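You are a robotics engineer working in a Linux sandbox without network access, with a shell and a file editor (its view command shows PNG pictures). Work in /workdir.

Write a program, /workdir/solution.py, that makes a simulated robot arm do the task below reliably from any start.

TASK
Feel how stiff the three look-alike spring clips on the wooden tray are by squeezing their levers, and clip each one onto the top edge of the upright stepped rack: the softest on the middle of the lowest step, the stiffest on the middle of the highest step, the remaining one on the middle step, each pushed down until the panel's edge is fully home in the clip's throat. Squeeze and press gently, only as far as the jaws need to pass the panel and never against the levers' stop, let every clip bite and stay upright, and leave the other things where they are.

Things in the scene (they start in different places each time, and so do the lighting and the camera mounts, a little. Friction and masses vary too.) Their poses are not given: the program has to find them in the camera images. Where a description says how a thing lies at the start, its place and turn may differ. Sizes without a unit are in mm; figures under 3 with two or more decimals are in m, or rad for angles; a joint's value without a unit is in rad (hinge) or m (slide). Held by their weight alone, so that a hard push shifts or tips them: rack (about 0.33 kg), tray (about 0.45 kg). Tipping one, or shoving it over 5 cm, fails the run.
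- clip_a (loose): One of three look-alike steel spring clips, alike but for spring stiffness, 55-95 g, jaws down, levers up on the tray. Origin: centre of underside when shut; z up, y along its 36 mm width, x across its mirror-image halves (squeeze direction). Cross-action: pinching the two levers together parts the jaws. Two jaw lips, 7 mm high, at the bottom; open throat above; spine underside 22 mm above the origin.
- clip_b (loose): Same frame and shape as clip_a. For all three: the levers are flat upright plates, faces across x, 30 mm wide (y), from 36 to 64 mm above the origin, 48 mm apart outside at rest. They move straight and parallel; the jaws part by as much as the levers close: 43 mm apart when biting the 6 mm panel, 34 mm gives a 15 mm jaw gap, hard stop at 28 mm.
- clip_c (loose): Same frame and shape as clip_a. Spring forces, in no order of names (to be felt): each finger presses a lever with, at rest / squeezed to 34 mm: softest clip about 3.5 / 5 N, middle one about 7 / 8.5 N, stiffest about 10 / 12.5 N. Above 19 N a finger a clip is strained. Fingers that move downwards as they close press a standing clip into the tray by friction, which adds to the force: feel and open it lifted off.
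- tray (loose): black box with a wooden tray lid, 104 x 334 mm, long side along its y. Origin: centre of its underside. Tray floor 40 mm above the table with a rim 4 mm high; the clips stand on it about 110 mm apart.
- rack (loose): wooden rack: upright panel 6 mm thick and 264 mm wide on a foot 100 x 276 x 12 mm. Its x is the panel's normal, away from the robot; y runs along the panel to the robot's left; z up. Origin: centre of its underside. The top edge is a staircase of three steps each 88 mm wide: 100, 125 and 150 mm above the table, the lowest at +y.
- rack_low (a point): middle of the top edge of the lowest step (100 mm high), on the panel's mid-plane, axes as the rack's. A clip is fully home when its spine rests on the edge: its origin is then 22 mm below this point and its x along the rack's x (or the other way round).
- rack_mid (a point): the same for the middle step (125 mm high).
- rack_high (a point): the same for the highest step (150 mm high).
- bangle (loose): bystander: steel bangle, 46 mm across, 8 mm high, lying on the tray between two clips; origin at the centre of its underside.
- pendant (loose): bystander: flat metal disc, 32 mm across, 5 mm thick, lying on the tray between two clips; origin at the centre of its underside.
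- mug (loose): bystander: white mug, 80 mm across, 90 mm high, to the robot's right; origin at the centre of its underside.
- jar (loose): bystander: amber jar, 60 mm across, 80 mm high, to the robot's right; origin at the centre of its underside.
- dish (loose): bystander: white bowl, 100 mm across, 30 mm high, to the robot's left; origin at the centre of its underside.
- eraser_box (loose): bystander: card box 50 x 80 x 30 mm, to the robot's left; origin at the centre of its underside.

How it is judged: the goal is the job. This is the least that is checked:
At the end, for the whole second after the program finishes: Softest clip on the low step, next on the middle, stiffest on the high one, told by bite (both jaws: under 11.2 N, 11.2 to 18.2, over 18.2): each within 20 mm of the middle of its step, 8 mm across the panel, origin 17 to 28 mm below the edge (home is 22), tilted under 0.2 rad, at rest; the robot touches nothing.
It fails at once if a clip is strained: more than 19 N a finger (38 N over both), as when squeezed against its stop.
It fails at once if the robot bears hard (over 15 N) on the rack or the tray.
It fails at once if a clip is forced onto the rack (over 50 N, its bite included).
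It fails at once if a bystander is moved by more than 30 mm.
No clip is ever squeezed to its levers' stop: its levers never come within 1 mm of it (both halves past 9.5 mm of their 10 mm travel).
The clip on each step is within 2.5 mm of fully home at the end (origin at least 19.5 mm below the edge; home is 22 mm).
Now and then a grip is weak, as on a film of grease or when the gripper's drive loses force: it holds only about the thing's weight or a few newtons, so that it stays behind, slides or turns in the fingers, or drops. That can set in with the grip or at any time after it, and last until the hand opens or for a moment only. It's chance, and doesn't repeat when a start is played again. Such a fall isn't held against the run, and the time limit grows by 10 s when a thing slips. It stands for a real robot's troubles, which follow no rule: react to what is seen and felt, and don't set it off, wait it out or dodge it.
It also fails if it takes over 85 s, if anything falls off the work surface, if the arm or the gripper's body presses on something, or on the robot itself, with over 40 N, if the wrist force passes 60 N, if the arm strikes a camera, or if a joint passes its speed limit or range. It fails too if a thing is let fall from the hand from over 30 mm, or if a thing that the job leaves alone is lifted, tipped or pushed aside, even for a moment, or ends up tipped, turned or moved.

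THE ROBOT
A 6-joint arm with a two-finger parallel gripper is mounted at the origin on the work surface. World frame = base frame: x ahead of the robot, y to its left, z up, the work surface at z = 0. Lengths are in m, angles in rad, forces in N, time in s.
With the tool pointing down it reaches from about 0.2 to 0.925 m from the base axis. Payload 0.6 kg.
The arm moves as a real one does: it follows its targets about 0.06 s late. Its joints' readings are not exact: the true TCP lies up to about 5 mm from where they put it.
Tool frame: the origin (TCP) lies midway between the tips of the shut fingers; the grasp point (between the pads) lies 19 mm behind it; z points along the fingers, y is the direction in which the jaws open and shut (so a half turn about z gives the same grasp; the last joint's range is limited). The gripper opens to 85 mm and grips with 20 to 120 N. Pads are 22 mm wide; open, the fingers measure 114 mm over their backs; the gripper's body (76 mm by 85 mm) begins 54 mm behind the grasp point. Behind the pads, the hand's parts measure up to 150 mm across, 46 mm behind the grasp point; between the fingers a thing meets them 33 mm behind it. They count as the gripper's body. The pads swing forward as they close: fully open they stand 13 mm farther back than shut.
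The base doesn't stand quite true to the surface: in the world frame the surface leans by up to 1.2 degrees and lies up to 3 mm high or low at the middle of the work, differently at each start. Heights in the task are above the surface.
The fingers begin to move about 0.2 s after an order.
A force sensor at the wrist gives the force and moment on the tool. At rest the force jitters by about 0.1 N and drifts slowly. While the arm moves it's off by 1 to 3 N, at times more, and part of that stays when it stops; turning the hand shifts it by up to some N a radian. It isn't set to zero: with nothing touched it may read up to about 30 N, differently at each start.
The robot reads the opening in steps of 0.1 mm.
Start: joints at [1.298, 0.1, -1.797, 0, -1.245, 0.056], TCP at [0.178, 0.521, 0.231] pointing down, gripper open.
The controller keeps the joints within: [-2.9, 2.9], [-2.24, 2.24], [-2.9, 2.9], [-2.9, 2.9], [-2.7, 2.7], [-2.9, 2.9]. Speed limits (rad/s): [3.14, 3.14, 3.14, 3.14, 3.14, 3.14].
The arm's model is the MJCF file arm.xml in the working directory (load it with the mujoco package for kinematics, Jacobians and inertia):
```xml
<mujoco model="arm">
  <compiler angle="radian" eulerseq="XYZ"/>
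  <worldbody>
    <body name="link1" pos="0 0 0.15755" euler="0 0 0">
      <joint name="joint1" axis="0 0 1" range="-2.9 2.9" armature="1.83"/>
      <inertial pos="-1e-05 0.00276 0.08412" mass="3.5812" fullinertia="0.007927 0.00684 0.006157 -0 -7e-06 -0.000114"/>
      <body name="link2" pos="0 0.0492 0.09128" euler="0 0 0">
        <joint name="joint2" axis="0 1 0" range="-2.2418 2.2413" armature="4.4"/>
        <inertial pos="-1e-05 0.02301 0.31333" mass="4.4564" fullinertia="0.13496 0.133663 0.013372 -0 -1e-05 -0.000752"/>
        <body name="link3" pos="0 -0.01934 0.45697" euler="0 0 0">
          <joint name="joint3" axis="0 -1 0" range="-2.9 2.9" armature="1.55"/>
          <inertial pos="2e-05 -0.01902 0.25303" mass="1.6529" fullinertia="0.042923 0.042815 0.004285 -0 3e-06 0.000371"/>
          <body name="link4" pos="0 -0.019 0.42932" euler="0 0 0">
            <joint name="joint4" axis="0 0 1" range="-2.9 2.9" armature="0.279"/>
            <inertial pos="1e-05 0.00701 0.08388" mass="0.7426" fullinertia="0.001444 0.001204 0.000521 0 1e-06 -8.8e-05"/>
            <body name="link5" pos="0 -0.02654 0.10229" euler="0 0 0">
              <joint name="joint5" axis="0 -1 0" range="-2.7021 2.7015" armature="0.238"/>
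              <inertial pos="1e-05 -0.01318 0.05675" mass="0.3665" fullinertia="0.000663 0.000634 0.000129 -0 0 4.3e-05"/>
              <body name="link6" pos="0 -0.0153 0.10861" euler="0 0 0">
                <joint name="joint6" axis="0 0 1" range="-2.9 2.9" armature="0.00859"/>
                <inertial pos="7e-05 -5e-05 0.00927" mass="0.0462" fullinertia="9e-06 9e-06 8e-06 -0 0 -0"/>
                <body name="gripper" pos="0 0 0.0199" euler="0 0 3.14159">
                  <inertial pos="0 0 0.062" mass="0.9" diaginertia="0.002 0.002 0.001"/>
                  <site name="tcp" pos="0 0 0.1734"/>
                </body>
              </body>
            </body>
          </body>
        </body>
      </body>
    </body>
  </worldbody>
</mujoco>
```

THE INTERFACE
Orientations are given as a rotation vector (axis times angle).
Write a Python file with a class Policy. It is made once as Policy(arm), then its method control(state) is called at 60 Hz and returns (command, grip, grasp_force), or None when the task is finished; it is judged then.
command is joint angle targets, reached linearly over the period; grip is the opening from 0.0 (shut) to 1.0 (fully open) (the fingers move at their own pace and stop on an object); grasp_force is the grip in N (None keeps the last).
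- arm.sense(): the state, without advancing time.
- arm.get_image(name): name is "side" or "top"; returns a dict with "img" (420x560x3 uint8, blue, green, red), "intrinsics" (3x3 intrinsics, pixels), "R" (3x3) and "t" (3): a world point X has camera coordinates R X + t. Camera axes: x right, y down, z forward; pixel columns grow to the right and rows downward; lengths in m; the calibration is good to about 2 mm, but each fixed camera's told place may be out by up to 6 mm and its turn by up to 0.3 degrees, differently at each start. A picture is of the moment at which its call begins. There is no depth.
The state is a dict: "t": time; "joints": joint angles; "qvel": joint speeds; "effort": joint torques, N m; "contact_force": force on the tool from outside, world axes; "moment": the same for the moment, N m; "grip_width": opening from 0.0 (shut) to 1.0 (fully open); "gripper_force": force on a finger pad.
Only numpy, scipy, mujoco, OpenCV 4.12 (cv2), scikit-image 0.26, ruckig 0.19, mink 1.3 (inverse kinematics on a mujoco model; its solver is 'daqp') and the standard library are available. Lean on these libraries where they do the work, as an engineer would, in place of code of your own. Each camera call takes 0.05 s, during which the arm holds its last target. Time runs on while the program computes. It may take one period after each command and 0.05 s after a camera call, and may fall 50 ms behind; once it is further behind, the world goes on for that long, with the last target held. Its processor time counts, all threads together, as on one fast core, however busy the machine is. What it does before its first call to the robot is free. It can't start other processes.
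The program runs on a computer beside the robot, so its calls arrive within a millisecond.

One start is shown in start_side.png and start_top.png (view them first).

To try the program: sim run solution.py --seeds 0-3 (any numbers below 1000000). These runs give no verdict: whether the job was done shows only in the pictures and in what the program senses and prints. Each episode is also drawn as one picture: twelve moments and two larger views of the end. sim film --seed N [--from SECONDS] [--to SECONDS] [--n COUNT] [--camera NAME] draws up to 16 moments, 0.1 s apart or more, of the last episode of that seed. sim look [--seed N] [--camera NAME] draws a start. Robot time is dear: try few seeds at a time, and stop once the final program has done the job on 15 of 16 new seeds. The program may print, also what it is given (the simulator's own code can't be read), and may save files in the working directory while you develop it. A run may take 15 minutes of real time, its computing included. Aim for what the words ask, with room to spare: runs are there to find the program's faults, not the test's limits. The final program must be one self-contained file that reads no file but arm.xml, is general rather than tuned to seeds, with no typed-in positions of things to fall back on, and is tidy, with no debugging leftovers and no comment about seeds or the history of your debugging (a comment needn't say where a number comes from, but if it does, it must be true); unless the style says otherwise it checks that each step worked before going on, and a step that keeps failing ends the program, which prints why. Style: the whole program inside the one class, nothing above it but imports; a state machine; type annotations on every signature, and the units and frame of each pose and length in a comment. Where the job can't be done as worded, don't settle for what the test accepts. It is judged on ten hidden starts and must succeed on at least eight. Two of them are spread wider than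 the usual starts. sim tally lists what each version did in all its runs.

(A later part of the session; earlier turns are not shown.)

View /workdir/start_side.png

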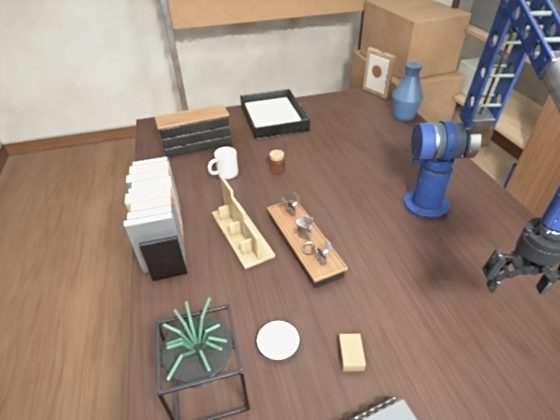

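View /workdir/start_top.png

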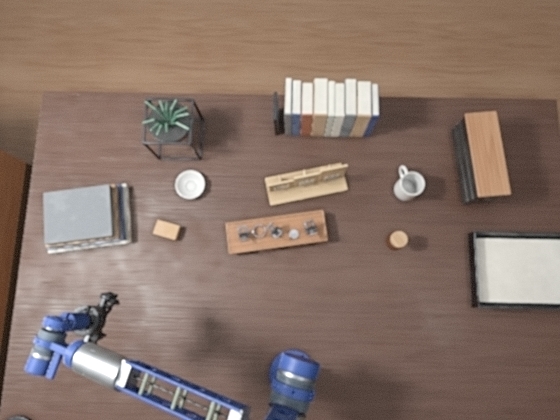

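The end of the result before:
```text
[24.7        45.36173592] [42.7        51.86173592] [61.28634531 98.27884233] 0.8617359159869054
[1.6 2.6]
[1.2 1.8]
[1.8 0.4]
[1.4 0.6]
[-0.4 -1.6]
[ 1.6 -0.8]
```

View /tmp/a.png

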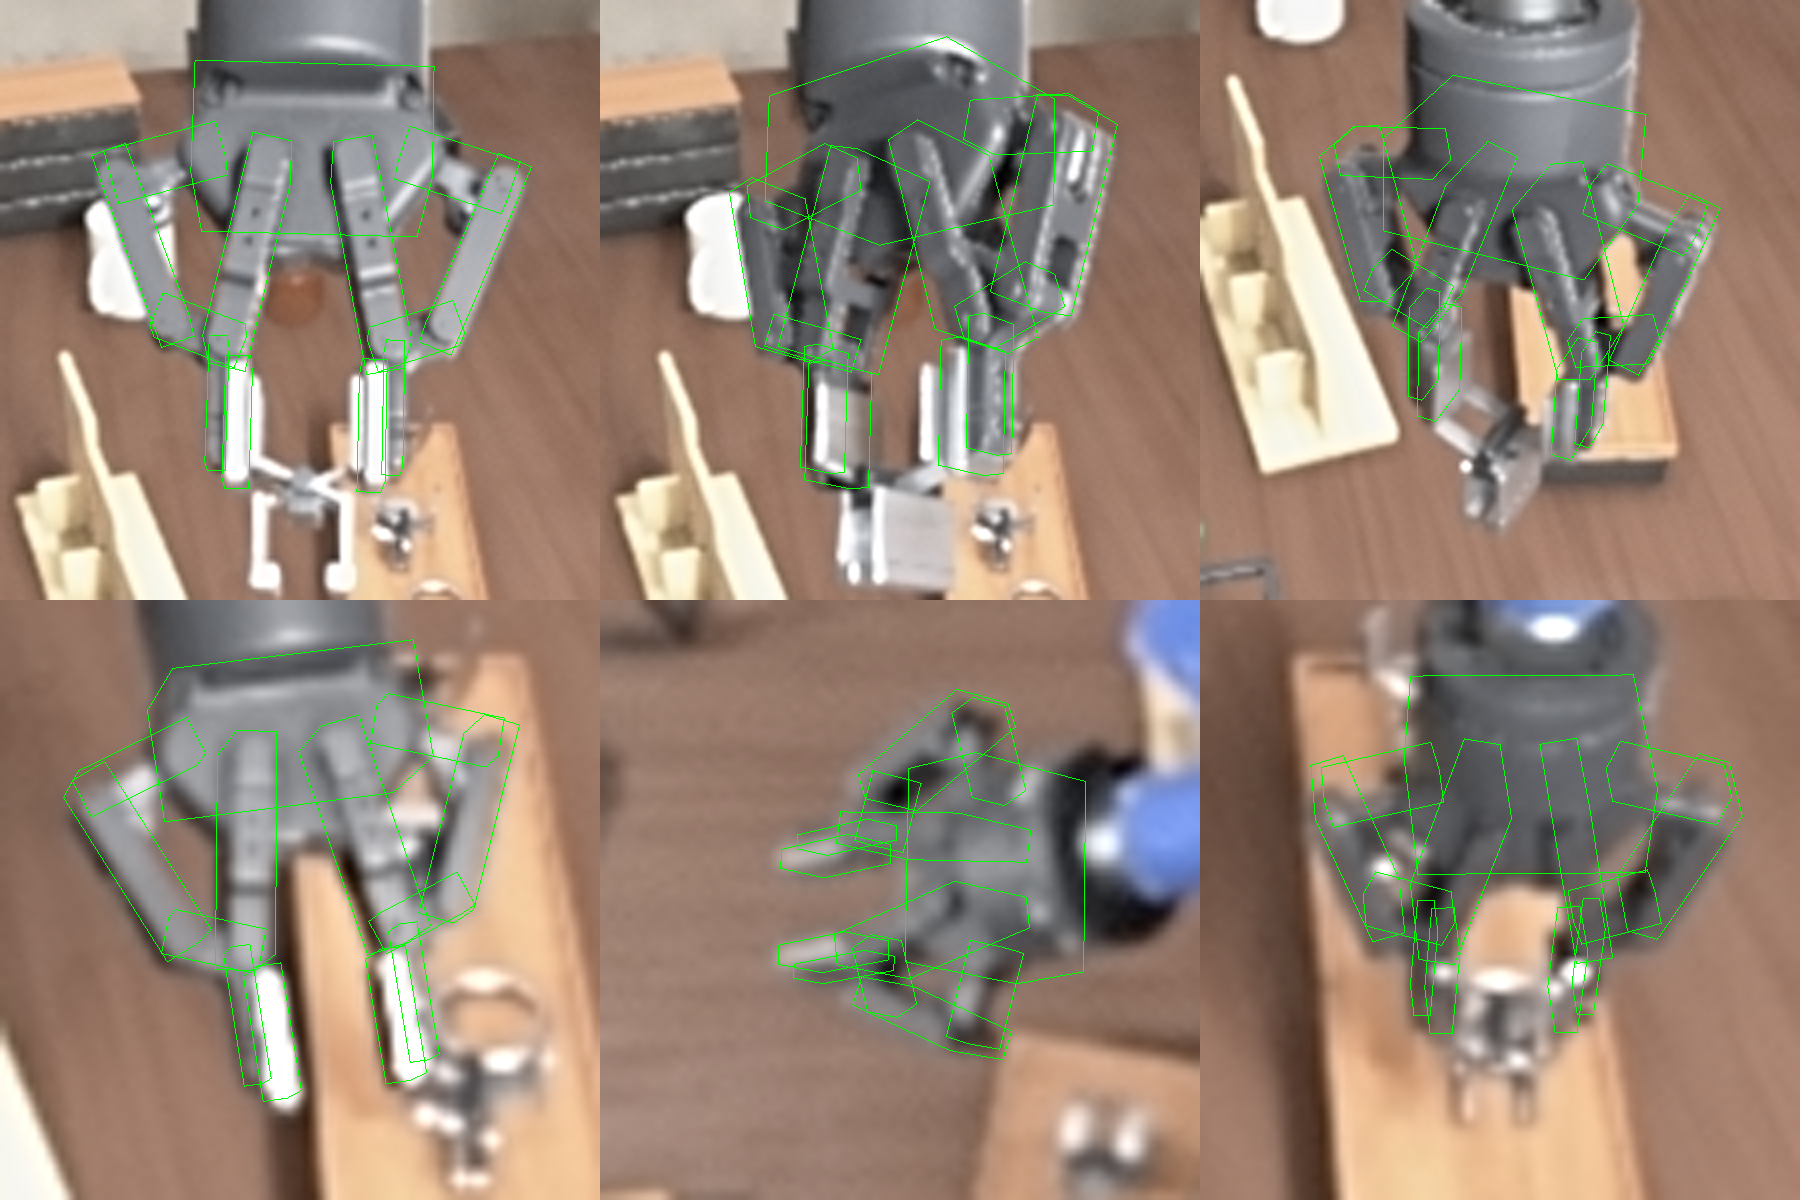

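```bash
cd /workdir; cat > solution.py <<'E'
import itertools
from types import SimpleNamespace
from typing import Any, Callable, Generator, Optional, Sequence

import cv2
import mink
import mujoco
import numpy as np
import ruckig
from scipy.ndimage import map_coordinates
from scipy.optimize import least_squares, minimize
from scipy.spatial.transform import Rotation


class Policy:
    """Feels three spring clips and clips each onto its step of the rack.

    A state machine: every state is a generator that yields once per control
    period and returns the name of the next state.

    Units are m, rad, N and s unless a comment says mm or px. A pose is a 4x4
    matrix that takes points of a thing's own frame to the world frame, which
    is the base frame as the joint readings give it. The hand frame has its
    origin between the pad tips, x along the squeeze and z towards the wrist,
    so that it is parallel to the frame of a held clip. A camera is a 3x4
    matrix from world points to px. A solid is an (n, 8, 3) array of the
    corners of n convex blocks.
    """

    Steps = Generator[None, None, Any]

    PERIOD = 1 / 60
    MAX_JOINT_SPEED = 2.4   # rad/s
    MAX_TRIES = 5           # for each kind of trouble with one clip
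    TOOL_IN_HAND = np.array([[0.0, 1, 0], [1, 0, 0], [0, 0, -1]])  # axes

    # Finger openings, m.
    FULL_OPENING = 0.085
    CLEAR_OPENING = 0.066   # passes the levers freely
    HOLD_OPENING = 0.0455   # holds a free clip, but lets go of a biting one
    PASS_OPENING = 0.034    # the jaws pass the panel

    # Forces, N.
    GRIP_FORCE = 20.0       # the drive's least; the opening sets the squeeze
    HELD_FORCE = 1.5        # least pad force on a held clip
    STRAIN_FORCE = 15.5     # pad force at which the fingers back off
    TOUCH_FORCE = 2.0       # upward force on the hand that stops a descent
    SPRING_FORCES = (5.0, 8.5, 12.5)  # at PASS_OPENING, softest first

    # Clip frame, m.
    GRIP_HEIGHT = 0.029     # of the pad tips
    THROAT_DEPTH = 0.022
    CLIP_HEIGHT = 0.064
    # Tray frame, m.
    TRAY_FLOOR = 0.040
    CLIP_SPACING = 0.110
    # Middles of the steps' edges, lowest first; rack frame, m.
    STEP_POINTS = np.array([[0, 0.088, 0.1], [0, 0, 0.125], [0, -0.088, 0.15]])
    HOVER = 0.014           # m between jaws and edge while lining up

    CAMERAS = ("side", "top")
    LUMA = np.float32([0.114, 0.587, 0.299])
    OVERSAMPLE = 4
    BLOCK_FACES = np.array([[0, 1, 3, 2], [4, 6, 7, 5], [0, 4, 5, 1],
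                            [2, 3, 7, 6], [0, 2, 6, 4], [1, 5, 7, 3]])

    def __init__(self, arm: Any) -> None:
        cv2.setNumThreads(1)
        self.arm = arm
        self.model = mujoco.MjModel.from_xml_path("arm.xml")
        self.data = mujoco.MjData(self.model)
        self.ik = mink.Configuration(self.model)
        self.ik_task = mink.FrameTask("tcp", "site", 1.0, 0.3)
        self.ik_limits = [mink.ConfigurationLimit(
            self.model, min_distance_from_limits=0.03)]
        self._build_solids()

        self.state: dict = {}
        self.joints: Optional[np.ndarray] = None  # last command, rad
        self.hand = np.eye(4)                     # commanded pose, world
        self.opening = self.FULL_OPENING          # commanded, m
        self.cameras: dict = {}
        self.scenery: dict = {}       # pictures without the hand and the clips
        self.clutter: dict = {}       # where bangle and pendant are in them
        self.table = np.eye(4)        # pose of the work surface, world
        self.tray = np.eye(4)         # pose, world
        self.rack = np.eye(4)         # pose, world
        self.waiting: list = []       # poses of the clips on the tray, world
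        self.clip = np.eye(4)         # where the clip in work stood, world
        self.step = 0                 # index of its step
        self.filled: list = []        # indices of the steps that have a clip
        self.tries: dict = {}
        self.machine = self._run()

    def control(self, state: dict) -> Optional[tuple]:
        """Advances the state machine by one period."""
        self.state = state
        if self.joints is None:
            self.joints = np.array(state["joints"])
            self.hand = self._measured_hand()
        try:
            next(self.machine)
        except StopIteration:
            return None
        if state["gripper_force"] > self.STRAIN_FORCE:
            self.opening = max(self.opening, self._width() + 0.001)
        change = self._solve_ik(self.hand, self.joints) - self.joints
        excess = np.abs(change).max() / (self.MAX_JOINT_SPEED * self.PERIOD)
        self.joints = self.joints + change / max(1.0, excess)
        return self.joints, self.opening / self.FULL_OPENING, self.GRIP_FORCE

    def _run(self) -> Steps:
        states = {"survey": self._survey, "choose": self._choose,
                  "grasp": self._grasp, "feel": self._feel,
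                  "carry": self._carry, "line_up": self._line_up,
                  "press": self._press, "release": self._release,
                  "put_back": self._put_back, "search": self._search}
        name = "survey"
        while name != "end":
            name = yield from states[name]()

    def _retry(self, trouble: str, remedy: str) -> str:
        """Reports trouble; names the remedy's state, or ends if it persists."""
        self.tries[trouble] = self.tries.get(trouble, 0) + 1
        if self.tries[trouble] >= self.MAX_TRIES:
            print(f"Giving up: {trouble}, {self.MAX_TRIES} times.")
            return "end"
        print(f"{self.state['t']:.1f} s: {trouble}")
        return remedy

    # ------------------------------------------------------------- states

    def _survey(self) -> Steps:
        """Finds tray, rack and clips, and ties both cameras to the hand."""
        self.cameras, pictures = self._take_pictures(self.CAMERAS, 3)
        outlines = self._find_tray_and_rack(pictures)
        if outlines is None:
            yield from self._wait(0.1)
            return self._retry("tray or rack not found", "survey")

        # Leaning sideways, beside the tray, the fingers face both cameras.
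        self.opening = self.PASS_OPENING
        show = self._pose(self.tray[:3, 3] + [-0.09, 0.12, 0.17])
        show[:3, :3] = Rotation.from_euler("x", 0.9).as_matrix()
        yield from self._move(show)
        yield from self._wait(0.25)
        shown = self._take_pictures(self.CAMERAS, 2)[1]
        hand = self._measured_hand()
        shifts = {name: self._find_hand(name, shown[name], pictures[name], hand)
                  for name in self.CAMERAS}
        if any(shift is None for shift in shifts.values()):
            yield from self._move(self._parked())
            return self._retry("hand not seen", "survey")
        self._adjust_cameras(outlines, hand, shifts)

        self._model_scenery(pictures)
        self.waiting = [self._find_clip(pictures, self.tray @ self._pose(
            [0, slot * self.CLIP_SPACING, self.TRAY_FLOOR]))
            for slot in (1, 0, -1)]
        if any(clip is None for clip in self.waiting):
            yield from self._move(self._parked())
            return self._retry("clip not found on the tray", "survey")
        return "choose"

    def _choose(self) -> Steps:
        if not self.waiting:
            yield from self._move(self._raised(self.hand, 0.03))
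            print("All three clips are home.")
            return "end"
        self.clip = self.waiting.pop(0)
        self.tries = {}
        return "grasp"

    def _grasp(self) -> Steps:
        """Takes the standing clip lightly by its levers."""
        self.opening = self.CLEAR_OPENING
        self.clip = self._within_wrist_range(self.clip)
        grip = self._raised(self.clip, self.GRIP_HEIGHT)
        yield from self._travel(self._raised(grip, 0.048))
        yield from self._wait(0.1)
        if (yield from self._descend(grip, 0.05, 6.0)):
            yield from self._move(self._raised(grip, 0.06))
            return self._retry("fingers landed on something", "search")
        yield from self._set_opening(self.HOLD_OPENING, 0.035)
        if not self._holding():
            yield from self._let_go()
            return self._retry("no firm hold on the levers", "search")
        return "feel"

    def _feel(self) -> Steps:
        """Lifts the clip off, opens its jaws and reads its spring force."""
        yield from self._move(self._raised(self.hand, 0.012))
        yield from self._set_opening(self.PASS_OPENING, 0.025)
        forces = []
        for _ in range(5):
            forces.append(self.state["gripper_force"])
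            yield
        if not self._holding() or np.ptp(forces) > 0.5:
            return self._retry("grip failed while feeling", "put_back")
        if abs(self._look_at_hand()[1]) > 0.005:
            return self._retry("clip slid on lifting", "put_back")
        force = float(np.mean(forces))
        self.step = int(np.abs(np.log(force / np.array(self.SPRING_FORCES))).argmin())
        print(f"{self.state['t']:.1f} s: {force:.1f} N, so step {self.step + 1}")
        if self.step in self.filled:
            return self._retry("clip feels like one already placed", "put_back")
        return "carry"

    def _carry(self) -> Steps:
        yield from self._travel(self._over_step(self.HOVER), loaded=True)
        if not self._holding():
            return self._retry("grip failed on the way", "put_back")
        return "line_up"

    def _line_up(self) -> Steps:
        """Centres the jaws over the panel as the side camera sees them."""
        yield from self._wait(0.2)
        error, slide, picture = self._look_at_hand()
        if not self._holding() or abs(slide) > 0.005:
            return self._retry("clip slid on the way", "put_back")
        self._track_rack(picture)
        misses = self.tries.get("jaws missed the panel", 0)
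        across = -error @ self.rack[:3, 0] + (0, 0, 0.003, -0.003, 0.006)[misses]
        yield from self._move(self._over_step(self.HOVER) @ self._pose([across, 0, 0]))
        return "press"

    def _press(self) -> Steps:
        """Lowers the open clip until its spine is felt on the edge."""
        hover = self.hand
        home = self._raised(hover, -self.HOVER - self.THROAT_DEPTH)
        yield from self._wait(0.1)
        touched = yield from self._descend(self._raised(home, 0.005), 0.016, loaded=True)
        if not touched:
            touched = yield from self._descend(self._raised(home, -0.006), 0.006, loaded=True)
        short = self.hand[2, 3] - home[2, 3]
        print("DBG short", round(short * 1e3, 1), touched)
        if not self._holding():
            return self._retry("grip failed while pressing", "put_back")
        if short > 0.005:
            yield from self._move(hover, 0.05)
            return self._retry("jaws missed the panel", "line_up")
        return "release"

    def _release(self) -> Steps:
        """Lets the clip bite: on the panel its levers stop short of the pads."""
        yield from self._set_opening(self.HOLD_OPENING, 0.02)
        if self.state["gripper_force"] > self.HELD_FORCE:
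            yield from self._move(self._over_step(self.HOVER), 0.05)
            yield from self._set_opening(self.PASS_OPENING, 0.025)
            return self._retry("jaws missed the panel", "line_up")
        yield from self._let_go()
        self.filled.append(self.step)
        return "choose"

    def _put_back(self) -> Steps:
        """Stands the clip on the tray again, to take a fresh hold of it."""
        yield from self._wait(0.3)
        print("DBG put_back", self._width(), self.state["gripper_force"])
        return "end"

    def _search(self) -> Steps:
        yield
        return "end"

    # ------------------------------------------------------------- motion

    @staticmethod
    def _pose(position: Sequence[float], yaw: float = 0.0) -> np.ndarray:
        """Pose from a position (m) and a turn about z (rad)."""
        cos, sin = np.cos(yaw), np.sin(yaw)
        return np.array([[cos, -sin, 0, position[0]], [sin, cos, 0, position[1]],
                         [0, 0, 1, position[2]], [0, 0, 0, 1]])

    @staticmethod
    def _apply(pose: np.ndarray, points: np.ndarray) -> np.ndarray:
        return points @ pose[:3, :3].T + pose[:3, 3]

    def _raised(self, pose: np.ndarray, height: float) -> np.ndarray:
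        """The pose moved by height (m) along the work surface's normal."""
        return self._pose(self.table[:3, 2] * height) @ pose

    def _parked(self) -> np.ndarray:
        """Hand pose (world) left of the work, out of both cameras' way."""
        return self._pose([0.25, 0.42, 0.26])

    def _over_step(self, gap: float) -> np.ndarray:
        """Hand pose (world) with the jaws gap (m) above the clip's step."""
        point = self.STEP_POINTS[self.step] + [0, 0, gap + self.GRIP_HEIGHT]
        return self.rack @ self._pose(point)

    def _within_wrist_range(self, pose: np.ndarray) -> np.ndarray:
        """The pose (world) or its half turn, whichever suits the last joint."""
        heading = np.arctan2(pose[1, 3], pose[0, 3]) - 0.55
        if pose[:2, 0] @ [np.cos(heading), np.sin(heading)] < 0:
            return pose @ self._pose([0, 0, 0], np.pi)
        return pose

    def _width(self) -> float:
        return self.state["grip_width"] * self.FULL_OPENING

    def _holding(self) -> bool:
        """Whether the pads bear on the levers at the commanded opening."""
        return (self.state["gripper_force"] > self.HELD_FORCE
                and abs(self._width() - self.opening) < 0.0015)

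    def _pad_setback(self) -> float:
        """How far (m) the linkage holds the pad tips behind the TCP."""
        link, pivot = 0.0575, 0.0055
        return np.sqrt(link**2 - pivot**2) - np.sqrt(link**2 - (self._width() / 2 - pivot)**2)

    def _measured_hand(self) -> np.ndarray:
        """Hand pose (world) from the joint readings."""
        self.data.qpos[:] = self.state["joints"]
        mujoco.mj_kinematics(self.model, self.data)
        tcp = self._pose(self.data.site("tcp").xpos)
        tcp[:3, :3] = self.data.site("tcp").xmat.reshape(3, 3) @ self.TOOL_IN_HAND
        return tcp @ self._pose([0, 0, self._pad_setback()])

    def _solve_ik(self, hand: np.ndarray, start: np.ndarray) -> np.ndarray:
        """Joints near start (rad) for a hand pose (world) at any opening."""
        tcp = hand @ self._pose([0, 0, -self._pad_setback()])
        tcp[:3, :3] = tcp[:3, :3] @ self.TOOL_IN_HAND
        self.ik_task.set_target(mink.SE3.from_matrix(tcp))
        self.ik.update(start)
        for _ in range(2):
            change = mink.solve_ik(self.ik, [self.ik_task], 1.0, "daqp", 1e-6,
                                   limits=self.ik_limits)
            self.ik.integrate_inplace(change, 1.0)
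        return self.ik.q

    @staticmethod
    def _between(start: np.ndarray, goal: np.ndarray, share: float) -> np.ndarray:
        """The pose at a share of the straight way from start to goal."""
        turn = Rotation.from_matrix(goal[:3, :3] @ start[:3, :3].T)
        pose = start + share * (goal - start)
        pose[:3, :3] = (turn**share).as_matrix() @ start[:3, :3]
        return pose

    def _wait(self, seconds: float) -> Steps:
        for _ in range(round(seconds / self.PERIOD)):
            yield

    def _move(self, goal: np.ndarray, speed: float = 0.45) -> Steps:
        """Moves the hand straight to a pose (world) at up to speed (m/s)."""
        start = self.hand
        turn = Rotation.from_matrix(goal[:3, :3] @ start[:3, :3].T).magnitude()
        length = max(np.linalg.norm(goal[:3, 3] - start[:3, 3]), 0.3 * turn, 1e-5)
        plan = ruckig.InputParameter(1)
        plan.current_position, plan.target_position = [0.0], [length]
        plan.max_velocity, plan.max_acceleration, plan.max_jerk = [speed], [1.2], [10.0]
        path = ruckig.Trajectory(1)
        ruckig.Ruckig(1).calculate(plan, path)
        for time in np.arange(self.PERIOD, path.duration + self.PERIOD, self.PERIOD):
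            done = path.at_time(min(time, path.duration))[0][0]
            self.hand = self._between(start, goal, done / length)
            yield

    def _travel(self, goal: np.ndarray, loaded: bool = False) -> Steps:
        """Goes up, over and down to a hand pose (world), clear of the rack."""
        ends = self._apply(np.linalg.inv(self.rack), np.array([self.hand[:3, 3], goal[:3, 3]]))
        top = self.TRAY_FLOOR + self.CLIP_HEIGHT
        if ends[:, 0].max() > -0.08:
            for step, (_, along, edge) in enumerate(self.STEP_POINTS):
                if ends[:, 1].min() - 0.08 < along < ends[:, 1].max() + 0.08:
                    clip = self.CLIP_HEIGHT - self.THROAT_DEPTH
                    top = max(top, edge + clip * (step in self.filled))
        level = top + (self.GRIP_HEIGHT + 0.035 if loaded else 0.012)
        rises = np.maximum(level - ends[:, 2], 0)
        for waypoint in (self._raised(self.hand, rises[0]), self._raised(goal, rises[1]), goal):
            if not loaded or self._holding():
                yield from self._move(waypoint)

    def _descend(self, goal: np.ndarray, speed: float, limit: float = TOUCH_FORCE,
                 loaded: bool = False) -> Steps:
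        """Creeps (m/s) to a pose (world); True if something stops the hand.

        The force reading is off in motion, so a rise by limit (N) counts only
        if it is still there at rest. A loaded descent ends if the grip fails.
        """
        start = self.hand
        count = int(np.linalg.norm(goal[:3, 3] - start[:3, 3]) / (speed * self.PERIOD)) + 1
        forces = [(yield from self._resting_force())] * 3
        zero = forces[0]
        for share in np.arange(1, count + 1) / count:
            self.hand = self._between(start, goal, share)
            yield
            forces.append(self.state["contact_force"][2])
            if loaded and not self._holding():
                return False
            if np.median(forces[-3:]) - zero > limit or share == 1:
                yield from self._wait(0.1)
                resting = yield from self._resting_force()
                print("DBG stop", round(share, 2), round(resting - zero, 1))
                if resting - zero > 1.25 * limit:
                    return True
        return False

    def _resting_force(self) -> Steps:
        """Averages the upward force on the hand (N, world) over 0.1 s."""
        forces = []
        for _ in range(6):
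            forces.append(self.state["contact_force"][2])
            yield
        return float(np.mean(forces))

    def _set_opening(self, opening: float, speed: float) -> Steps:
        """Ramps the fingers (m/s) to an opening (m) and lets them arrive."""
        count = int(abs(opening - self.opening) / (speed * self.PERIOD)) + 1
        for value in np.linspace(self.opening, opening, count + 1)[1:]:
            self.opening = value
            yield
            if self.state["gripper_force"] > self.STRAIN_FORCE:
                break
        yield from self._wait(0.3)

    def _let_go(self) -> Steps:
        """Opens the fingers and draws them up past the levers."""
        yield from self._set_opening(self.CLEAR_OPENING, 0.08)
        yield from self._move(self._raised(self.hand, 0.05))

    # ------------------------------------------------------------- shapes

    @staticmethod
    def _block(low: Sequence[float], high: Sequence[float]) -> np.ndarray:
        """Corners (m) of the block between two opposite corners (mm)."""
        return np.array(list(itertools.product(*zip(low, high)))) / 1000

    @staticmethod
    def _bar(start: Sequence[float], end: Sequence[float], thickness: float,
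             span: Sequence[float]) -> np.ndarray:
        """Corners (m) of a bar between two (x, z) points, over a y span (mm)."""
        along = np.subtract(end, start)
        side = np.array([-along[1], along[0]]) * thickness / 2 / np.hypot(*along)
        return np.array([[x + sign * side[0], y, z + sign * side[1]]
                         for x, z in (start, end) for y in span for sign in (-1, 1)]) / 1000

    def _build_solids(self) -> None:
        """Shapes as the cameras see them, typed in mm in each thing's frame."""
        block, bar = self._block, self._bar
        self.tray_solid = np.array([block((-52, -167, 36), (52, 167, 44))])
        self.rack_solid = np.array([
            block((-50, -138, 0), (50, 138, 12)), block((-3, 44, 12), (3, 132, 100)),
            block((-3, -44, 12), (3, 44, 125)), block((-3, -132, 12), (3, -44, 150))])
        self.rib_solid = np.array([block((3, y - 3, 12), (40, y + 3, 60)) for y in (-88, 0, 88)])
        self.clip_solid = np.array([
            block((-5, -16, 22), (5, 16, 32)), block((-5, -17.5, 0), (5, 17.5, 7)),
            block((-8, -18, 0), (-5, 18, 29)), block((5, -18, 0), (8, 18, 29)),
            block((-24, -15, 36), (-21, 15, 64)), block((21, -15, 36), (24, 15, 64)),
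            bar((4, 29), (22, 38), 3, (7, 16)), bar((4, 29), (22, 38), 3, (-16, -7)),
            bar((-4, 29), (-22, 38), 3, (-6.5, 6.5))])
        # The open clip and the hand, both at PASS_OPENING.
        half = np.array([block((7.5, -18, 0), (12, 18, 7)), block((12, -18, 7), (15, 18, 29)),
                         block((14, -15, 36), (17, 15, 64))])
        self.open_clip_solid = np.concatenate(
            [[block((-5, -16, 22), (5, 16, 32)), block((-14, -14, 28), (14, 14, 34))],
             half, half * [-1, 1, 1]])
        finger = np.array([
            block((17, -11, 0), (24.5, 11, 37.5)), block((24.5, -7.5, 5), (30, 7.5, 44.5)),
            bar((21, 43), (46.5, 52.5), 11, (-7.5, 7.5)),
            bar((25.5, 40.5), (12.5, 105), 12, (-18, 18)),
            bar((41, 47.5), (63, 101), 11, (-13, 13)), bar((29, 106), (62, 96), 11, (-8, 8))])
        self.hand_solid = np.concatenate([finger, finger * [-1, 1, 1], [
            block((-26, -26, 85), (26, 26, 100)), block((-39, -20, 100), (39, 20, 125)),
            block((-27, -31, 100), (27, 31, 150))]])

    # ------------------------------------------------------------- pictures

    def _take_pictures(self, names: Sequence[str], count: int) -> tuple:
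        """The cameras as told, and the mean of count pictures from each."""
        cameras, pictures = {}, {}
        for name in names:
            shots = [self.arm.get_image(name) for _ in range(count)]
            cameras[name] = shots[0]["intrinsics"] @ np.c_[shots[0]["R"], shots[0]["t"]]
            pictures[name] = np.mean([shot["img"] for shot in shots], 0, dtype=np.float32)
        return cameras, pictures

    @staticmethod
    def _project(camera: np.ndarray, points: np.ndarray) -> np.ndarray:
        rays = points @ camera[:, :3].T + camera[:, 3]
        return rays[..., :2] / rays[..., 2:]

    @staticmethod
    def _shifted(camera: np.ndarray, shift: Sequence[float]) -> np.ndarray:
        """The camera with its picture moved by shift (px)."""
        return np.array([[1, 0, shift[0]], [0, 1, shift[1]], [0, 0, 1]]) @ camera

    @staticmethod
    def _sample(picture: np.ndarray, pixels: np.ndarray, order: int = 3) -> np.ndarray:
        return map_coordinates(picture, [pixels[..., 1], pixels[..., 0]],
                               order=order, prefilter=False, mode="nearest")

    @staticmethod
    def _blur(picture: np.ndarray, sigma: float) -> np.ndarray:
        size = 2 * round(2 * sigma + 0.25) + 1
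        return cv2.GaussianBlur(picture, (size, size), sigma)

    def _silhouette(self, camera: np.ndarray, hulls: Sequence[np.ndarray]) -> np.ndarray:
        """The share of each pixel that convex hulls of points (m) cover."""
        fine = np.zeros((840, 1120), np.uint8)
        for hull in hulls:
            corners = np.int32((self._project(camera, hull) * 2 + 0.5) * 16)
            cv2.fillConvexPoly(fine, cv2.convexHull(corners), 255, shift=4)
        return cv2.resize(fine, (560, 420), interpolation=cv2.INTER_AREA) / np.float32(255)

    # ------------------------------------------------------------- tray and rack

    def _find_rectangle(self, feature: np.ndarray, size: Sequence[float],
                        height: float) -> np.ndarray:
        """Rough x, y and yaw (world) of a rectangle (m) bright in the top view."""
        cell, cells, middle = 0.004, 240, (0.55, 0.0)  # the area in reach, world
        short, long = (int(side / cell) // 2 for side in size)
        to_plane = np.array([[cell, 0, -cell * cells / 2], [0, cell, -cell * cells / 2],
                             [0, 0, 0], [0, 0, 1]])
        best_score, best = -np.inf, None
        for yaw in np.radians(np.arange(-88, 90, 4)):
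            to_world = self._pose([*middle, height], yaw) @ to_plane
            plan = cv2.warpPerspective(
                feature, self.cameras["top"] @ to_world, (cells, cells),
                flags=cv2.INTER_LINEAR | cv2.WARP_INVERSE_MAP, borderMode=cv2.BORDER_REPLICATE)
            sides = ((cv2.blur(plan, (3, 2 * long - 1)), short, 1),
                     (cv2.blur(plan, (2 * short - 1, 3)), long, 0))
            contrasts = [np.roll(strip, sign * (half - 2), axis) - np.roll(strip, sign * (half + 3), axis)
                         for strip, half, axis in sides for sign in (1, -1)]
            filling = (cv2.blur(plan, (2 * short - 1, 2 * long - 1))
                       - cv2.blur(plan, (2 * short + 9, 2 * long + 9)))
            _, score, _, place = cv2.minMaxLoc(np.min(contrasts, 0) + filling)
            if score > best_score:
                best_score, best = score, np.r_[(to_world @ [*place, 1])[:2], yaw]
        return best

    def _outline(self, camera: np.ndarray, solid: np.ndarray, hiding: Sequence[np.ndarray]) -> tuple:
        """Points (m) on a solid's outline and their outward normals (px)."""
        covered = self._silhouette(camera, [*solid, *hiding])
        points, normals = [], []
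        for block in solid:
            pixels = np.float32(self._project(camera, block))
            hull = cv2.convexHull(pixels, returnPoints=False)[:, 0]
            for first, second in zip(hull, np.roll(hull, -1)):
                side = pixels[second] - pixels[first]
                length = np.hypot(*side)
                shares = np.arange(1.4, length - 1.4, 1.5)[:, None] / length
                points.append(block[first] + shares * (block[second] - block[first]))
                normals.append(np.tile([side[1] / length, -side[0] / length], (len(shares), 1)))
        points, normals = np.concatenate(points), np.concatenate(normals)
        free = self._sample(covered, self._project(camera, points) + 2 * normals) < 0.1
        return points[free], normals[free]

    def _edge_errors(self, camera: np.ndarray, edges: SimpleNamespace, bloom: float) -> np.ndarray:
        """Weighted distances (px) of an outline, grown by bloom (px), from its edges."""
        apart = self._project(camera, edges.points) - edges.pixels
        return edges.weights * ((apart * edges.normals).sum(1) + bloom)

    def _fit_outline(self, camera: np.ndarray, feature: np.ndarray, solid: np.ndarray,
                     hiding: Sequence[np.ndarray], reach: int) -> Optional[SimpleNamespace]:
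        """Fits a bright solid within reach (px) of where the camera expects it.

        The camera takes points of the solid's frame. The result holds the
        edges found and the solid's move in that frame (x, y in m, yaw).
        """
        points, normals = self._outline(camera, solid, hiding)
        pixels = self._project(camera, points)
        shifts = np.array(list(itertools.product(range(-reach, reach + 1), repeat=2)))
        moved = pixels + shifts[:, None]
        drops = self._sample(feature, moved - normals, 1) - self._sample(feature, moved + normals, 1)
        pixels = pixels + shifts[np.sqrt(np.clip(drops, 0, 60)).mean(1).argmax()]
        edges = SimpleNamespace(points=points, normals=normals)

        def errors(move: np.ndarray) -> np.ndarray:
            return self._edge_errors(camera @ self._pose([*move[:2], 0], move[2]), edges, move[3])

        move = np.zeros(4)
        for radius in (3.0, 2.0, 1.5):
            offsets = np.arange(-radius, radius + 0.01, 0.125)
            rays = pixels[:, None] + offsets[:, None] * normals[:, None]
            drops = (self._sample(feature, rays - normals[:, None] / 2)
                     - self._sample(feature, rays + normals[:, None] / 2))
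            steepest = offsets[drops.argmax(1)]
            strength = drops.max(1) * (np.abs(steepest) < radius)
            edges.pixels = pixels + steepest[:, None] * normals
            edges.weights = np.clip(strength / max(np.median(strength), 5.0), 0, 1)
            move = least_squares(errors, move, loss="cauchy", f_scale=0.3,
                                 x_scale=[0.003, 0.003, 0.03, 1]).x
            pixels = self._project(camera @ self._pose([*move[:2], 0], move[2]), points)
        edges.move = move[:3]
        agreeing = (np.abs(errors(move)) < 0.5) & (edges.weights > 0.3)
        print("DBG agree", agreeing.mean().round(2), len(agreeing))
        return edges if agreeing.mean() > 0.6 else None

    def _find_tray_and_rack(self, pictures: dict) -> Optional[dict]:
        """Sets both poses roughly; returns their edges by thing and camera."""
        blue, green, red = np.log(pictures["top"] + 8).transpose(2, 0, 1)
        x, y, yaw = self._find_rectangle(2 * red - blue, (0.104, 0.334), 0.044)
        self.tray = self._pose([x, y, 0], yaw)
        x, y, yaw = self._find_rectangle(2 * green - red, (0.1, 0.276), 0.012)
        self.rack = self._pose([x, y, 0], yaw)
        outlines = {}
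        for name, reach in (("top", 2), ("side", 9)):
            picture, camera = pictures[name], self.cameras[name]
            orange = 1.5 * picture[..., 2] - 0.5 * picture[..., 0]
            tray = self._fit_outline(camera @ self.tray, orange, self.tray_solid, [], reach)
            rack = self._fit_outline(camera @ self.rack, picture[..., 1], self.rack_solid,
                                     self.rib_solid, reach)
            if tray is None or rack is None:
                return None
            outlines["tray", name], outlines["rack", name] = tray, rack
            self.tray = self.tray @ self._pose([*tray.move[:2], 0], tray.move[2])
            self.rack = self.rack @ self._pose([*rack.move[:2], 0], rack.move[2])
        return outlines

    def _adjust_cameras(self, outlines: dict, hand: np.ndarray, shifts: dict) -> None:
        """Solves for cameras, work surface, tray and rack together.

        The hand (pose, world), seen shifts (px) from where it was expected,
        ties the solution to the frame of the joint readings.
        """
        told = dict(self.cameras)
        rough = {"tray": self.tray, "rack": self.rack}
        middle = (self.tray[:3, 3] + self.rack[:3, 3]) / 2
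        knuckles = self._apply(hand, np.array([0, 0, 0.05]))
        # Likely sizes (m, rad) of the errors of: two cameras, the surface.
        spreads = np.array(([0.005] * 3 + [0.004] * 3) * 2 + [0.005, 0.012, 0.012])
        scales = np.r_[spreads, [0.003, 0.003, 0.01] * 2, [0.3] * 4]

        def nudge(pivot: np.ndarray, move: Sequence[float], turn: Sequence[float]) -> np.ndarray:
            pose = self._pose(pivot + move)
            pose[:3, :3] = cv2.Rodrigues(np.array(turn, float))[0]
            return pose @ self._pose(-pivot)

        def unpack(values: np.ndarray) -> tuple:
            cameras = {name: told[name] @ nudge(self._eye(told[name]), part[:3], part[3:])
                       for name, part in zip(self.CAMERAS, values[:12].reshape(2, 6))}
            table = nudge(middle, [0, 0, values[12]], [*values[13:15], 0])
            poses = {thing: table @ rough[thing] @ self._pose([*part[:2], 0], part[2])
                     for thing, part in zip(rough, values[15:21].reshape(2, 3))}
            return cameras, table, poses

        def errors(scaled: np.ndarray) -> np.ndarray:
            values = scaled * scales
            cameras, _, poses = unpack(values)
            parts = [scaled[:15]]
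            for ((thing, name), edges), bloom in zip(outlines.items(), values[21:]):
                apart = self._edge_errors(cameras[name] @ poses[thing], edges, bloom) / 0.4
                parts.append(apart / (1 + apart**2)**0.4)
            for name, shift in shifts.items():
                seen = self._project(told[name], knuckles) + shift
                parts.append((self._project(cameras[name], knuckles) - seen) / 0.25)
            return np.concatenate(parts)

        fit = least_squares(errors, np.zeros(len(scales)), ftol=1e-4, max_nfev=40)
        print("DBG adjust", fit.nfev, fit.cost.round(1), fit.x.round(1), fit.fun[-4:].round(1), shifts)
        self.cameras, self.table, poses = unpack(fit.x * scales)
        self.tray, self.rack = poses["tray"], poses["rack"]

    def _track_rack(self, picture: np.ndarray) -> None:
        """Follows the rack in a side picture if it has been shifted."""
        to_rack = np.linalg.inv(self.rack) @ self.hand
        hand = self._apply(to_rack, np.r_[self.hand_solid.reshape(-1, 3), [[0, 0, -0.04], [0, 0, 0.3]]])
        edges = self._fit_outline(self.cameras["side"] @ self.rack, picture[..., 1],
                                  self.rack_solid, [*self.rib_solid, hand], 3)
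        print("DBG rack", None if edges is None else (edges.move * 1e3).round(1))
        if edges is not None and (np.abs(edges.move) > [0.0008, 0.003, 0.01]).any():
            self.rack = self.rack @ self._pose([*edges.move[:2], 0], edges.move[2])

    # ------------------------------------------------------------- clips and hand

    @staticmethod
    def _eye(camera: np.ndarray) -> np.ndarray:
        """The camera's centre (m) in the frame whose points it takes."""
        return -np.linalg.solve(camera[:, :3], camera[:, 3])

    def _coverage(self, camera: np.ndarray, solid: np.ndarray, size: int) -> np.ndarray:
        """Per pixel, the shares of background and of each block's 3 face pairs."""
        fine = self.OVERSAMPLE
        labels = np.zeros((size * fine, size * fine), np.uint8)
        corners = np.int32(((self._project(camera, solid) + 0.5) * fine - 0.5) * 16)
        eye, centres, faces = self._eye(camera), solid.mean(1), solid[:, self.BLOCK_FACES].mean(2)
        facing = ((faces - centres[:, None]) * (eye - faces)).sum(2) > 0
        for block in np.argsort(-np.linalg.norm(centres - eye, axis=1)):
            for face in np.flatnonzero(facing[block]):
                cv2.fillConvexPoly(labels, corners[block, self.BLOCK_FACES[face]],
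                                   int(1 + 3 * block + face // 2), shift=4)
        count = 1 + 3 * len(solid)
        rows = np.arange(size * fine) // fine
        bins = (rows[:, None] * size + rows) * count + labels
        shares = np.bincount(bins.ravel(), minlength=size * size * count) / fine**2
        return np.float32(shares).reshape(size, size, count)

    def _window(self, name: str, picture: np.ndarray, background: np.ndarray,
                centre: np.ndarray, size: int) -> SimpleNamespace:
        """A square (size, px) of a picture about a point (m, world).

        Its channels are brightness and greyness: the brightness that the
        wood's colour doesn't explain, which shadows hardly change.
        """
        middle = np.round(self._project(self.cameras[name], centre))

        def cut(source: np.ndarray) -> np.ndarray:
            return cv2.getRectSubPix(source, (size, size), tuple(middle + (size - 1) / 2 - size // 2))

        picture, background = cut(picture), cut(background)
        wood = np.median(background, (0, 1))
        level = wood @ self.LUMA
        warmth = max((wood[2] - wood[0]) / level, 0.25)

        def channels(source: np.ndarray) -> np.ndarray:
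            bright = source @ self.LUMA
            grey = self._blur(bright, 1.0) - (source[..., 2] - source[..., 0]) / warmth
            return np.float32([bright, grey] / level)

        weight = 1 - cut(self.clutter[name]) if self.clutter else np.ones((size, size), np.float32)
        return SimpleNamespace(camera=self._shifted(self.cameras[name], size // 2 - middle), size=size,
                               seen=channels(picture), behind=channels(background), weight=weight)

    def _misfit(self, window: SimpleNamespace, solid: np.ndarray,
                shift: Sequence[float] = (0, 0)) -> float:
        """How badly a metal solid (world), moved by shift (px), explains a window.

        Metal mirrors its surroundings, so every face gets the brightness and
        tint that fit best. The first block is expected to be dark.
        """
        shares = self._coverage(self._shifted(window.camera, shift), solid, window.size)
        count = shares.shape[2] - 1
        usual = np.r_[[0.45] * 3, [0.8] * (count - 3)].astype(np.float32)
        rows, targets = [], []
        for channel, (sigma, trust, gain) in enumerate(((0.75, 0.6, 1.0), (1.25, 1.0, 0.7))):
            soft = self._blur(shares, sigma).reshape(-1, count + 1)
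            weight = trust * window.weight.ravel()
            rest = window.seen[channel].ravel() - soft[:, 0] * window.behind[channel].ravel()
            faces = soft[:, 1:] * weight[:, None]
            rows.append(np.c_[gain * faces, channel * faces, np.outer(soft[:, 0] * weight, np.float32([1 - channel, channel]))])
            targets.append(rest * weight - gain * faces @ usual)
        design, target = np.concatenate(rows), np.concatenate(targets)
        ridge = np.r_[[0.05] * count, [0.3] * count, 1.0, 1.0]
        shades = np.linalg.solve(design.T @ design + np.diag(ridge), design.T @ target)
        squares = (target - design @ np.float32(shades))**2
        return float((squares / np.sqrt(1 + squares / 0.08**2)).sum() + ridge @ shades**2)

    def _overlap(self, window: SimpleNamespace, solid: np.ndarray) -> np.ndarray:
        """Agreement of a solid's (world) outline with new grey, by shift (px).

        The map has the window's size, with no shift at its middle.
        """
        size = window.size
        shape = self._blur(1 - self._coverage(window.camera, solid, size)[..., 0], 1.0)
        grey = np.clip((window.seen[1] - window.behind[1]) / np.maximum(window.seen[0], 0.4) / 0.6, 0, 1)
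        return (2 * cv2.filter2D(grey * window.weight, -1, shape, borderType=cv2.BORDER_CONSTANT)
                - cv2.filter2D(window.weight, -1, shape**2, borderType=cv2.BORDER_REPLICATE))

    @staticmethod
    def _polish(cost: Callable[[np.ndarray], float], start: np.ndarray,
                steps: Sequence[float], budget: int) -> tuple:
        """The least cost near start, and where it is."""
        simplex = np.vstack([start, start + np.diag(steps)])
        fit = minimize(cost, start, method="Nelder-Mead",
                       options={"initial_simplex": simplex, "maxfev": budget})
        return fit.fun, fit.x

    def _find_hand(self, name: str, picture: np.ndarray, background: np.ndarray,
                   hand: np.ndarray, load: Sequence[np.ndarray] = ()) -> Optional[np.ndarray]:
        """How far (px) the hand is seen from its pose (world), with any load."""
        solid = self._apply(hand, np.array([*self.hand_solid, *load]))
        size = 64 if name == "side" else 52
        window = self._window(name, picture, background, self._apply(hand, np.array([0, 0, 0.05])), size)
        near = cv2.dilate(1 - self._coverage(window.camera, solid, size)[..., 0], np.ones((3, 3)))
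        reach = 3 if len(load) else 9
        span = slice(size // 2 - reach, size // 2 + reach + 1)
        start = np.array(cv2.minMaxLoc(self._overlap(window, solid)[span, span])[3]) - reach
        # The wrist above the modelled part of the hand is left out.
        wrist = self._apply(hand, self._block((-48, -48, 150), (48, 48, 300)))
        hidden = self._silhouette(self._shifted(window.camera, start), [wrist])[:size, :size]
        window.weight = window.weight * (1 - hidden)

        def cost(shift: np.ndarray) -> float:
            return self._misfit(window, solid, shift)

        least, shift = self._polish(cost, np.float64(start), (0.6, 0.6), 26)
        empty = cost(np.array([4.0 * size, 0]))
        print("DBG hand", name, start, shift.round(2), round(least / empty, 2))
        return shift if least < 0.7 * empty else None

    def _look_at_hand(self) -> tuple:
        """Checks the loaded hand with the side camera.

        Returns how far it is from its commanded place (m, world), how far the
        clip has slid down in it (m), and the picture.
        """
        picture = self._take_pictures(["side"], 2)[1]["side"]
        camera, background = self.cameras["side"], self.scenery["side"]
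        load = self.open_clip_solid - [0, 0, self.GRIP_HEIGHT]
        shift = self._find_hand("side", picture, background, self.hand, load)
        if shift is None:
            shift = np.zeros(2)
        point = self.hand[:3, 3]
        slopes = (self._project(camera, point + 1e-3 * np.eye(3)) - self._project(camera, point)) / 1e-3
        window = self._window("side", picture, background, point - [0, 0, 0.015], 36)
        slides = np.arange(-0.006, 0.031, 0.002)
        costs = [self._misfit(window, self._apply(self.hand, np.r_[load - [0, 0, slide], self.hand_solid]), shift)
                 for slide in slides]
        print("DBG look", (np.linalg.pinv(slopes.T) @ shift * 1e3).round(1), slides[np.argmin(costs)].round(3), np.round(costs - np.min(costs), 1))
        return np.linalg.pinv(slopes.T) @ shift, slides[np.argmin(costs)], picture

    def _model_scenery(self, pictures: dict) -> None:
        """Paints the clips out of the pictures and marks bangle and pendant."""
        slots = self.CLIP_SPACING + 0.04
        zone = self._block((-40, -1000 * slots, 40), (40, 1000 * slots, 106))
        for name, picture in pictures.items():
            camera = self.cameras[name] @ self.tray
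            lid = self._silhouette(camera, self.tray_solid)
            samples = picture[lid > 0.99]
            warmth = samples[:, 2] - samples[:, 0]
            wood = np.median(samples[warmth > np.percentile(warmth, 35)], 0)
            beside = 1 - cv2.dilate(lid, np.ones((3, 3)))
            around = (self._blur(picture * beside[..., None], 3)
                      / (self._blur(beside, 3)[..., None] + 1e-6))
            bare = self._blur(lid[..., None] * wood + (1 - lid[..., None]) * around, 0.6)
            painted = self._blur(self._silhouette(camera, [zone]), 0.6)[..., None]
            self.scenery[name] = np.float32(painted * bare + (1 - painted) * picture)

        self.clutter = {}
        window = self._window("top", pictures["top"], self.scenery["top"], self.tray[:3, 3], 140)
        grid = np.stack(np.meshgrid(np.arange(-0.07, 0.07, 0.002), np.arange(-0.12, 0.12, 0.002),
                                    [self.TRAY_FLOOR + 0.004]), -1)[:, :, 0]  # tray frame
        grey = np.clip(self._sample(window.seen[1] - window.behind[1],
                                    self._project(window.camera @ self.tray, grid)), 0, 0.7)
        radius = np.hypot(*np.mgrid[-30:31:2, -30:31:2])  # mm
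        gaps = (np.abs(np.abs(grid[..., 1]) - self.CLIP_SPACING / 2) < 0.025) & (np.abs(grid[..., 0]) < 0.04)

        def best(metal: np.ndarray, wood: np.ndarray, allowed: np.ndarray) -> np.ndarray:
            score = cv2.filter2D(grey, -1, metal / metal.sum() - wood / wood.sum())
            return grid[allowed][score[allowed].argmax()]

        rim = np.abs(radius - 20.5) < 3
        pendant = best(radius < 13, rim, gaps)
        bangle = best(rim, radius < 12, gaps & (grid[..., 1] * pendant[1] < 0))
        angles = np.linspace(0, 2 * np.pi, 24)
        circle = np.c_[np.cos(angles), np.sin(angles), 0 * angles]
        for name in self.CAMERAS:
            camera = self.cameras[name] @ self.tray
            outer = self._silhouette(camera, [pendant + 0.02 * circle, bangle + 0.028 * circle])
            self.clutter[name] = outer - self._silhouette(camera, [bangle + 0.012 * circle])

    def _find_clip(self, pictures: dict, near: np.ndarray) -> Optional[np.ndarray]:
        """The pose (world) of a clip standing within about 30 mm of a pose."""
        middle = np.array([0, 0, self.CLIP_HEIGHT / 2])
        moves = np.array(list(itertools.product(np.arange(-0.034, 0.035, 0.002),
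                                                np.arange(-0.028, 0.029, 0.002), [0])))

        def windows_at(place: np.ndarray, size: int) -> list:
            return [self._window(name, picture, self.scenery[name], self._apply(near, place + middle), size)
                    for name, picture in pictures.items()]

        def solid(guess: np.ndarray) -> np.ndarray:
            return self._apply(near @ self._pose([*guess[:2], 0], guess[2]), self.clip_solid)

        def cost(guess: np.ndarray) -> float:
            return sum(self._misfit(window, solid(guess)) for window in windows)

        windows, guesses = windows_at(np.zeros(3), 56), []
        for yaw in np.radians(np.arange(0, 360, 20)):
            score = sum(self._sample(self._overlap(window, solid(np.array([0, 0, yaw]))),
                                     self._project(window.camera @ near, moves + middle), 1)
                        for window in windows)
            guesses.append(np.r_[moves[score.argmax(), :2], yaw])
        windows = windows_at(np.median(guesses, 0) * [1, 1, 0], 32)
        fits = [self._polish(cost, guess, (0.002, 0.002, 0.12), 22) for guess in sorted(guesses, key=cost)[:4]]
        best = fits[int(np.argmin([fit[0] for fit in fits]))][1]
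        least, best = self._polish(cost, best, (0.001, 0.001, -0.06), 40)
        empty = cost(np.array([0.3, 0, 0]))
        print("DBG clip", (best * [1e3, 1e3, 57.3]).round(1), round(least / empty, 2))
        return near @ self._pose([*best[:2], 0], best[2]) if least < 0.8 * empty else None
E
cat > dev/hook.py <<'E'


_Base = Policy
class Policy(_Base):
    def __init__(s, arm):
        super().__init__(arm); s.log=[]; s.pics=[]; s.tag=''
        np.set_printoptions(suppress=True, linewidth=220)
    def _take_pictures(s, names, count):
        r=super()._take_pictures(names,count)
        s.pics.append(dict(state=s.state,hand=s.hand,told=r[0],pics={k:np.uint8(v.round()) for k,v in r[1].items()}))
        if len(s.pics)==1: s.key='%.4f'%(r[0]['top'][0,3])
        return r
    def control(s, st):
        r=super().control(st)
        s.log.append(dict(st,hand=s.hand,opening=s.opening))
        if r is None:
            import pickle
            r2=s._take_pictures(s.CAMERAS,1)
            keep={k:getattr(s,k) for k in 'cameras scenery clutter table tray rack clip filled'.split()}
            pickle.dump((s.log,s.pics,keep),open('data/r_%s.pkl'%s.key,'wb')); print('saved',s.key)
        return r
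E
cat > dev/off.py <<'E'
import sys,pickle,time,numpy as np
sys.path.insert(0,'/workdir');from solution import Policy
np.set_printoptions(suppress=True, linewidth=220)
class A:
    def __init__(s,d):s.d=d;s.i=0
    def get_image(s,n): s.i+=1;return s.d[n][s.i%len(s.d[n])]
for i in range(12):
    P=Policy(A(pickle.load(open(f'data/s{i}.pkl','rb'))));t=time.time()
    P.cameras,pics=P._take_pictures(P.CAMERAS,3);o=P._find_tray_and_rack(pics);t1=time.time()
    P._adjust_cameras(o,P._pose([.5,0,.1]),{});t2=time.time();P._model_scenery(pics)
    [P._find_clip(pics,P.tray@P._pose([0,s*.11,.04])) for s in(1,0,-1)];print(t1-t,t2-t1,time.time()-t2)
E
OMP_NUM_THREADS=1 python3 dev/off.py | grep -v agree;  OMP_NUM_THREADS=1 python3 dev/off.py | grep agree | sort | head -5
```

```text
DBG adjust 11 37.1 [-0.1  0.2 -0.4  0.2  0.2  0.2  0.1 -0.3  1.5  0.2 -0.7 -0.4  1.   0.7 -0.2  0.3  0.6 -0.3  0.2  0.6 -0.3  0.7  0.3  0.7  0.1] [-0.  -0.3 -0.7 -1. ] {}
DBG clip [1.7 5.6 0.1] 0.3
DBG clip [  8.4  -5.8 347.3] 0.33
DBG clip [  3.8  -1.2 155.5] 0.3
0.14399242401123047 0.05378460884094238 0.8839766979217529
DBG adjust 7 35.9 [-0.   0.6 -0.1  0.  -0.7 -0.6  0.  -0.6  1.  -0.2  0.1  0.3  0.9  0.3 -1.   0.3 -0.8  0.   0.   0.6  0.6  0.6  0.3  0.3  0.8] [-0.1 -0.2  0.  -0. ] {}
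DBG clip [ -3.   4. 183.] 0.29
DBG clip [-1.6  1.4 -1. ] 0.35
DBG clip [-3.6  2.5 12.3] 0.33
0.15258193016052246 0.03525114059448242 0.8853280544281006
DBG adjust 10 36.2 [ 0.2  0.5 -0.6  0.5 -0.3  0.2 -0.2 -0.5  1.1  0.1 -0.1 -0.3  0.5  1.3 -0.2 -0.7 -1.6 -0.3 -0.4 -1.5 -0.   0.6  0.6  0.4  0.8] [0.2 0.3 0.3 0.2] {}
DBG clip [-5.2  1.1  8.3] 0.33
DBG clip [ -0.9   2.7 349.7] 0.35
DBG clip [ 10.1   3.1 -10.5] 0.26
0.14878535270690918 0.05124354362487793 0.8515584468841553
DBG adjust 10 44.0 [ 0.2 -0.6 -0.1 -0.2 -0.  -0.1 -0.2  0.6 -0.2  0.8  0.3  0.5 -0.3  0.3  0.3 -0.5  1.  -0.  -0.3  0.9 -0.2  1.5  0.7  1.2  0.4] [-0.8 -0.8 -0.6 -0.9] {}
DBG clip [  1.7   2.4 189.7] 0.29
DBG clip [-3.2  5.1 -8.6] 0.42
DBG clip [-8.1 -1.1  2.7] 0.31
0.14743828773498535 0.045957088470458984 0.8725695610046387
DBG adjust 8 34.7 [ 0.3  0.6 -0.  -0.2 -0.2  0.8 -0.3 -0.6  1.  -0.1  0.3 -0.8  0.9  0.2  0.6 -1.1  0.9 -0.4 -1.6  0.8 -0.8  0.4  0.2  0.1  0.5] [-0.5 -0.5 -0.5 -0.1] {}
DBG clip [ 7.7  0.5 -0.3] 0.27
DBG clip [-7.   5.8  9.3] 0.31
DBG clip [  9.9   7.5 358.5] 0.31
0.15302824974060059 0.040231943130493164 0.8696334362030029
DBG adjust 10 35.8 [-0.5  0.1  0.1  0.4 -1.4  0.1  0.5 -0.2  1.3 -0.   0.6 -0.5  1.3  1.1 -0.6 -0.3  0.9 -0.6 -0.5  1.4 -0.   0.5  0.4  0.2  0.2] [-0.3 -0.4 -0.1 -0.8] {}
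DBG clip [ 6.  -1.5  0.6] 0.31
DBG clip [ -4.   -0.6 168. ] 0.26
DBG clip [10.9  4.6 -4.1] 0.22
0.15388965606689453 0.05200767517089844 0.8808636665344238
DBG adjust 8 47.4 [ 0.   0.6  0.1 -0.2 -0.3 -1.1 -0.  -0.6  0.1 -0.   0.4  0.9  0.2  0.5  0.3  0.9 -0.3  0.4  0.7 -0.   0.1  1.6  0.8  1.1  0.9] [-0.4 -0.6 -0.8 -0.8] {}
DBG clip [ 3.9 -4.8 13.5] 0.33
DBG clip [-9.6  7.5 -2.8] 0.31
DBG clip [-7.9 -3.5 15.9] 0.32
0.16161274909973145 0.042797088623046875 0.8773791790008545
DBG adjust 9 31.3 [ 0.  -0.1 -0.1  0.3  0.2  0.7 -0.   0.1 -0.2  0.3 -0.1 -0.6 -0.3  1.5  0.1 -0.6  0.7 -1.1 -0.4 -0.6 -0.3  1.5  0.4  0.9  1.1] [-0.4 -0.3 -0.1  0.1] {}
DBG clip [-10.3   7.4 348.9] 0.29
DBG clip [-1.5  7.2 10.7] 0.29
DBG clip [ -2.4   0.7 341.8] 0.31
0.1459815502166748 0.04370927810668945 0.9047114849090576
DBG adjust 6 27.0 [-0.2  0.6  0.1  0.2 -0.2  0.5  0.2 -0.6  0.6 -0.5  0.1 -0.9  0.7  0.3  0.5 -0.1  0.4 -0.3 -0.4  0.3 -0.7  1.   0.3  0.7 -0.2] [ 0.7  0.7  0.3 -0.2] {}
DBG clip [ -1.5   5.  272. ] 0.32
DBG clip [ 2.4  4.2 14.1] 0.41
DBG clip [-6.1  3.8 13.7] 0.41
0.15596961975097656 0.03094029426574707 0.9224927425384521
DBG adjust 8 26.4 [-0.2  0.1 -1.   0.6  0.2  0.6  0.2 -0.1  0.7  0.1 -0.4 -0.8 -0.3  0.1  0.7 -2.  -2.1 -0.5 -1.  -2.9 -0.7  1.5  0.6  0.8  0.3] [-0.8 -0.8 -0.7 -0.8] {}
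DBG clip [-12.    2.    0.5] 0.31
DBG clip [-9.6  6.1  6.9] 0.27
DBG clip [ -4.1   3.9 343.1] 0.28
0.15191292762756348 0.04167747497558594 0.8586657047271729
DBG adjust 10 34.0 [-0.2  0.3  0.4 -0.3 -0.2  0.2  0.2 -0.3  0.9 -0.2  0.  -0.5  1.3 -0.2  0.2  1.   2.3 -0.1 -0.   3.6 -0.1  0.8  0.4  0.   0.4] [-0.3 -0.3 -0.7 -0.8] {}
DBG clip [-7.6 -0.6  4.7] 0.21
DBG clip [ -5.8  -3.6 352.7] 0.26
DBG clip [-4.5  2.6 -0.8] 0.32
0.1406393051147461 0.04990077018737793 0.9010055065155029
DBG adjust 8 37.7 [ 0.1  0.1 -0.4 -0.3 -1.2  0.  -0.1 -0.1  0.3  0.5  1.1  0.  -0.1 -0.2  0.2 -1.8 -1.2 -0.1 -1.5 -0.8  0.   1.   0.1  0.3  0.1] [-0.4 -0.4 -0.2  0.2] {}
DBG clip [ 9.   1.1 -0.7] 0.33
DBG clip [ 2.9 -2.9  8.4] 0.36
DBG clip [3.6 0.2 2.3] 0.24
0.13959336280822754 0.03452253341674805 0.8526012897491455
DBG agree 0.78 181
DBG agree 0.8 148
DBG agree 0.81 128
DBG agree 0.84 131
DBG agree 0.84 139
```

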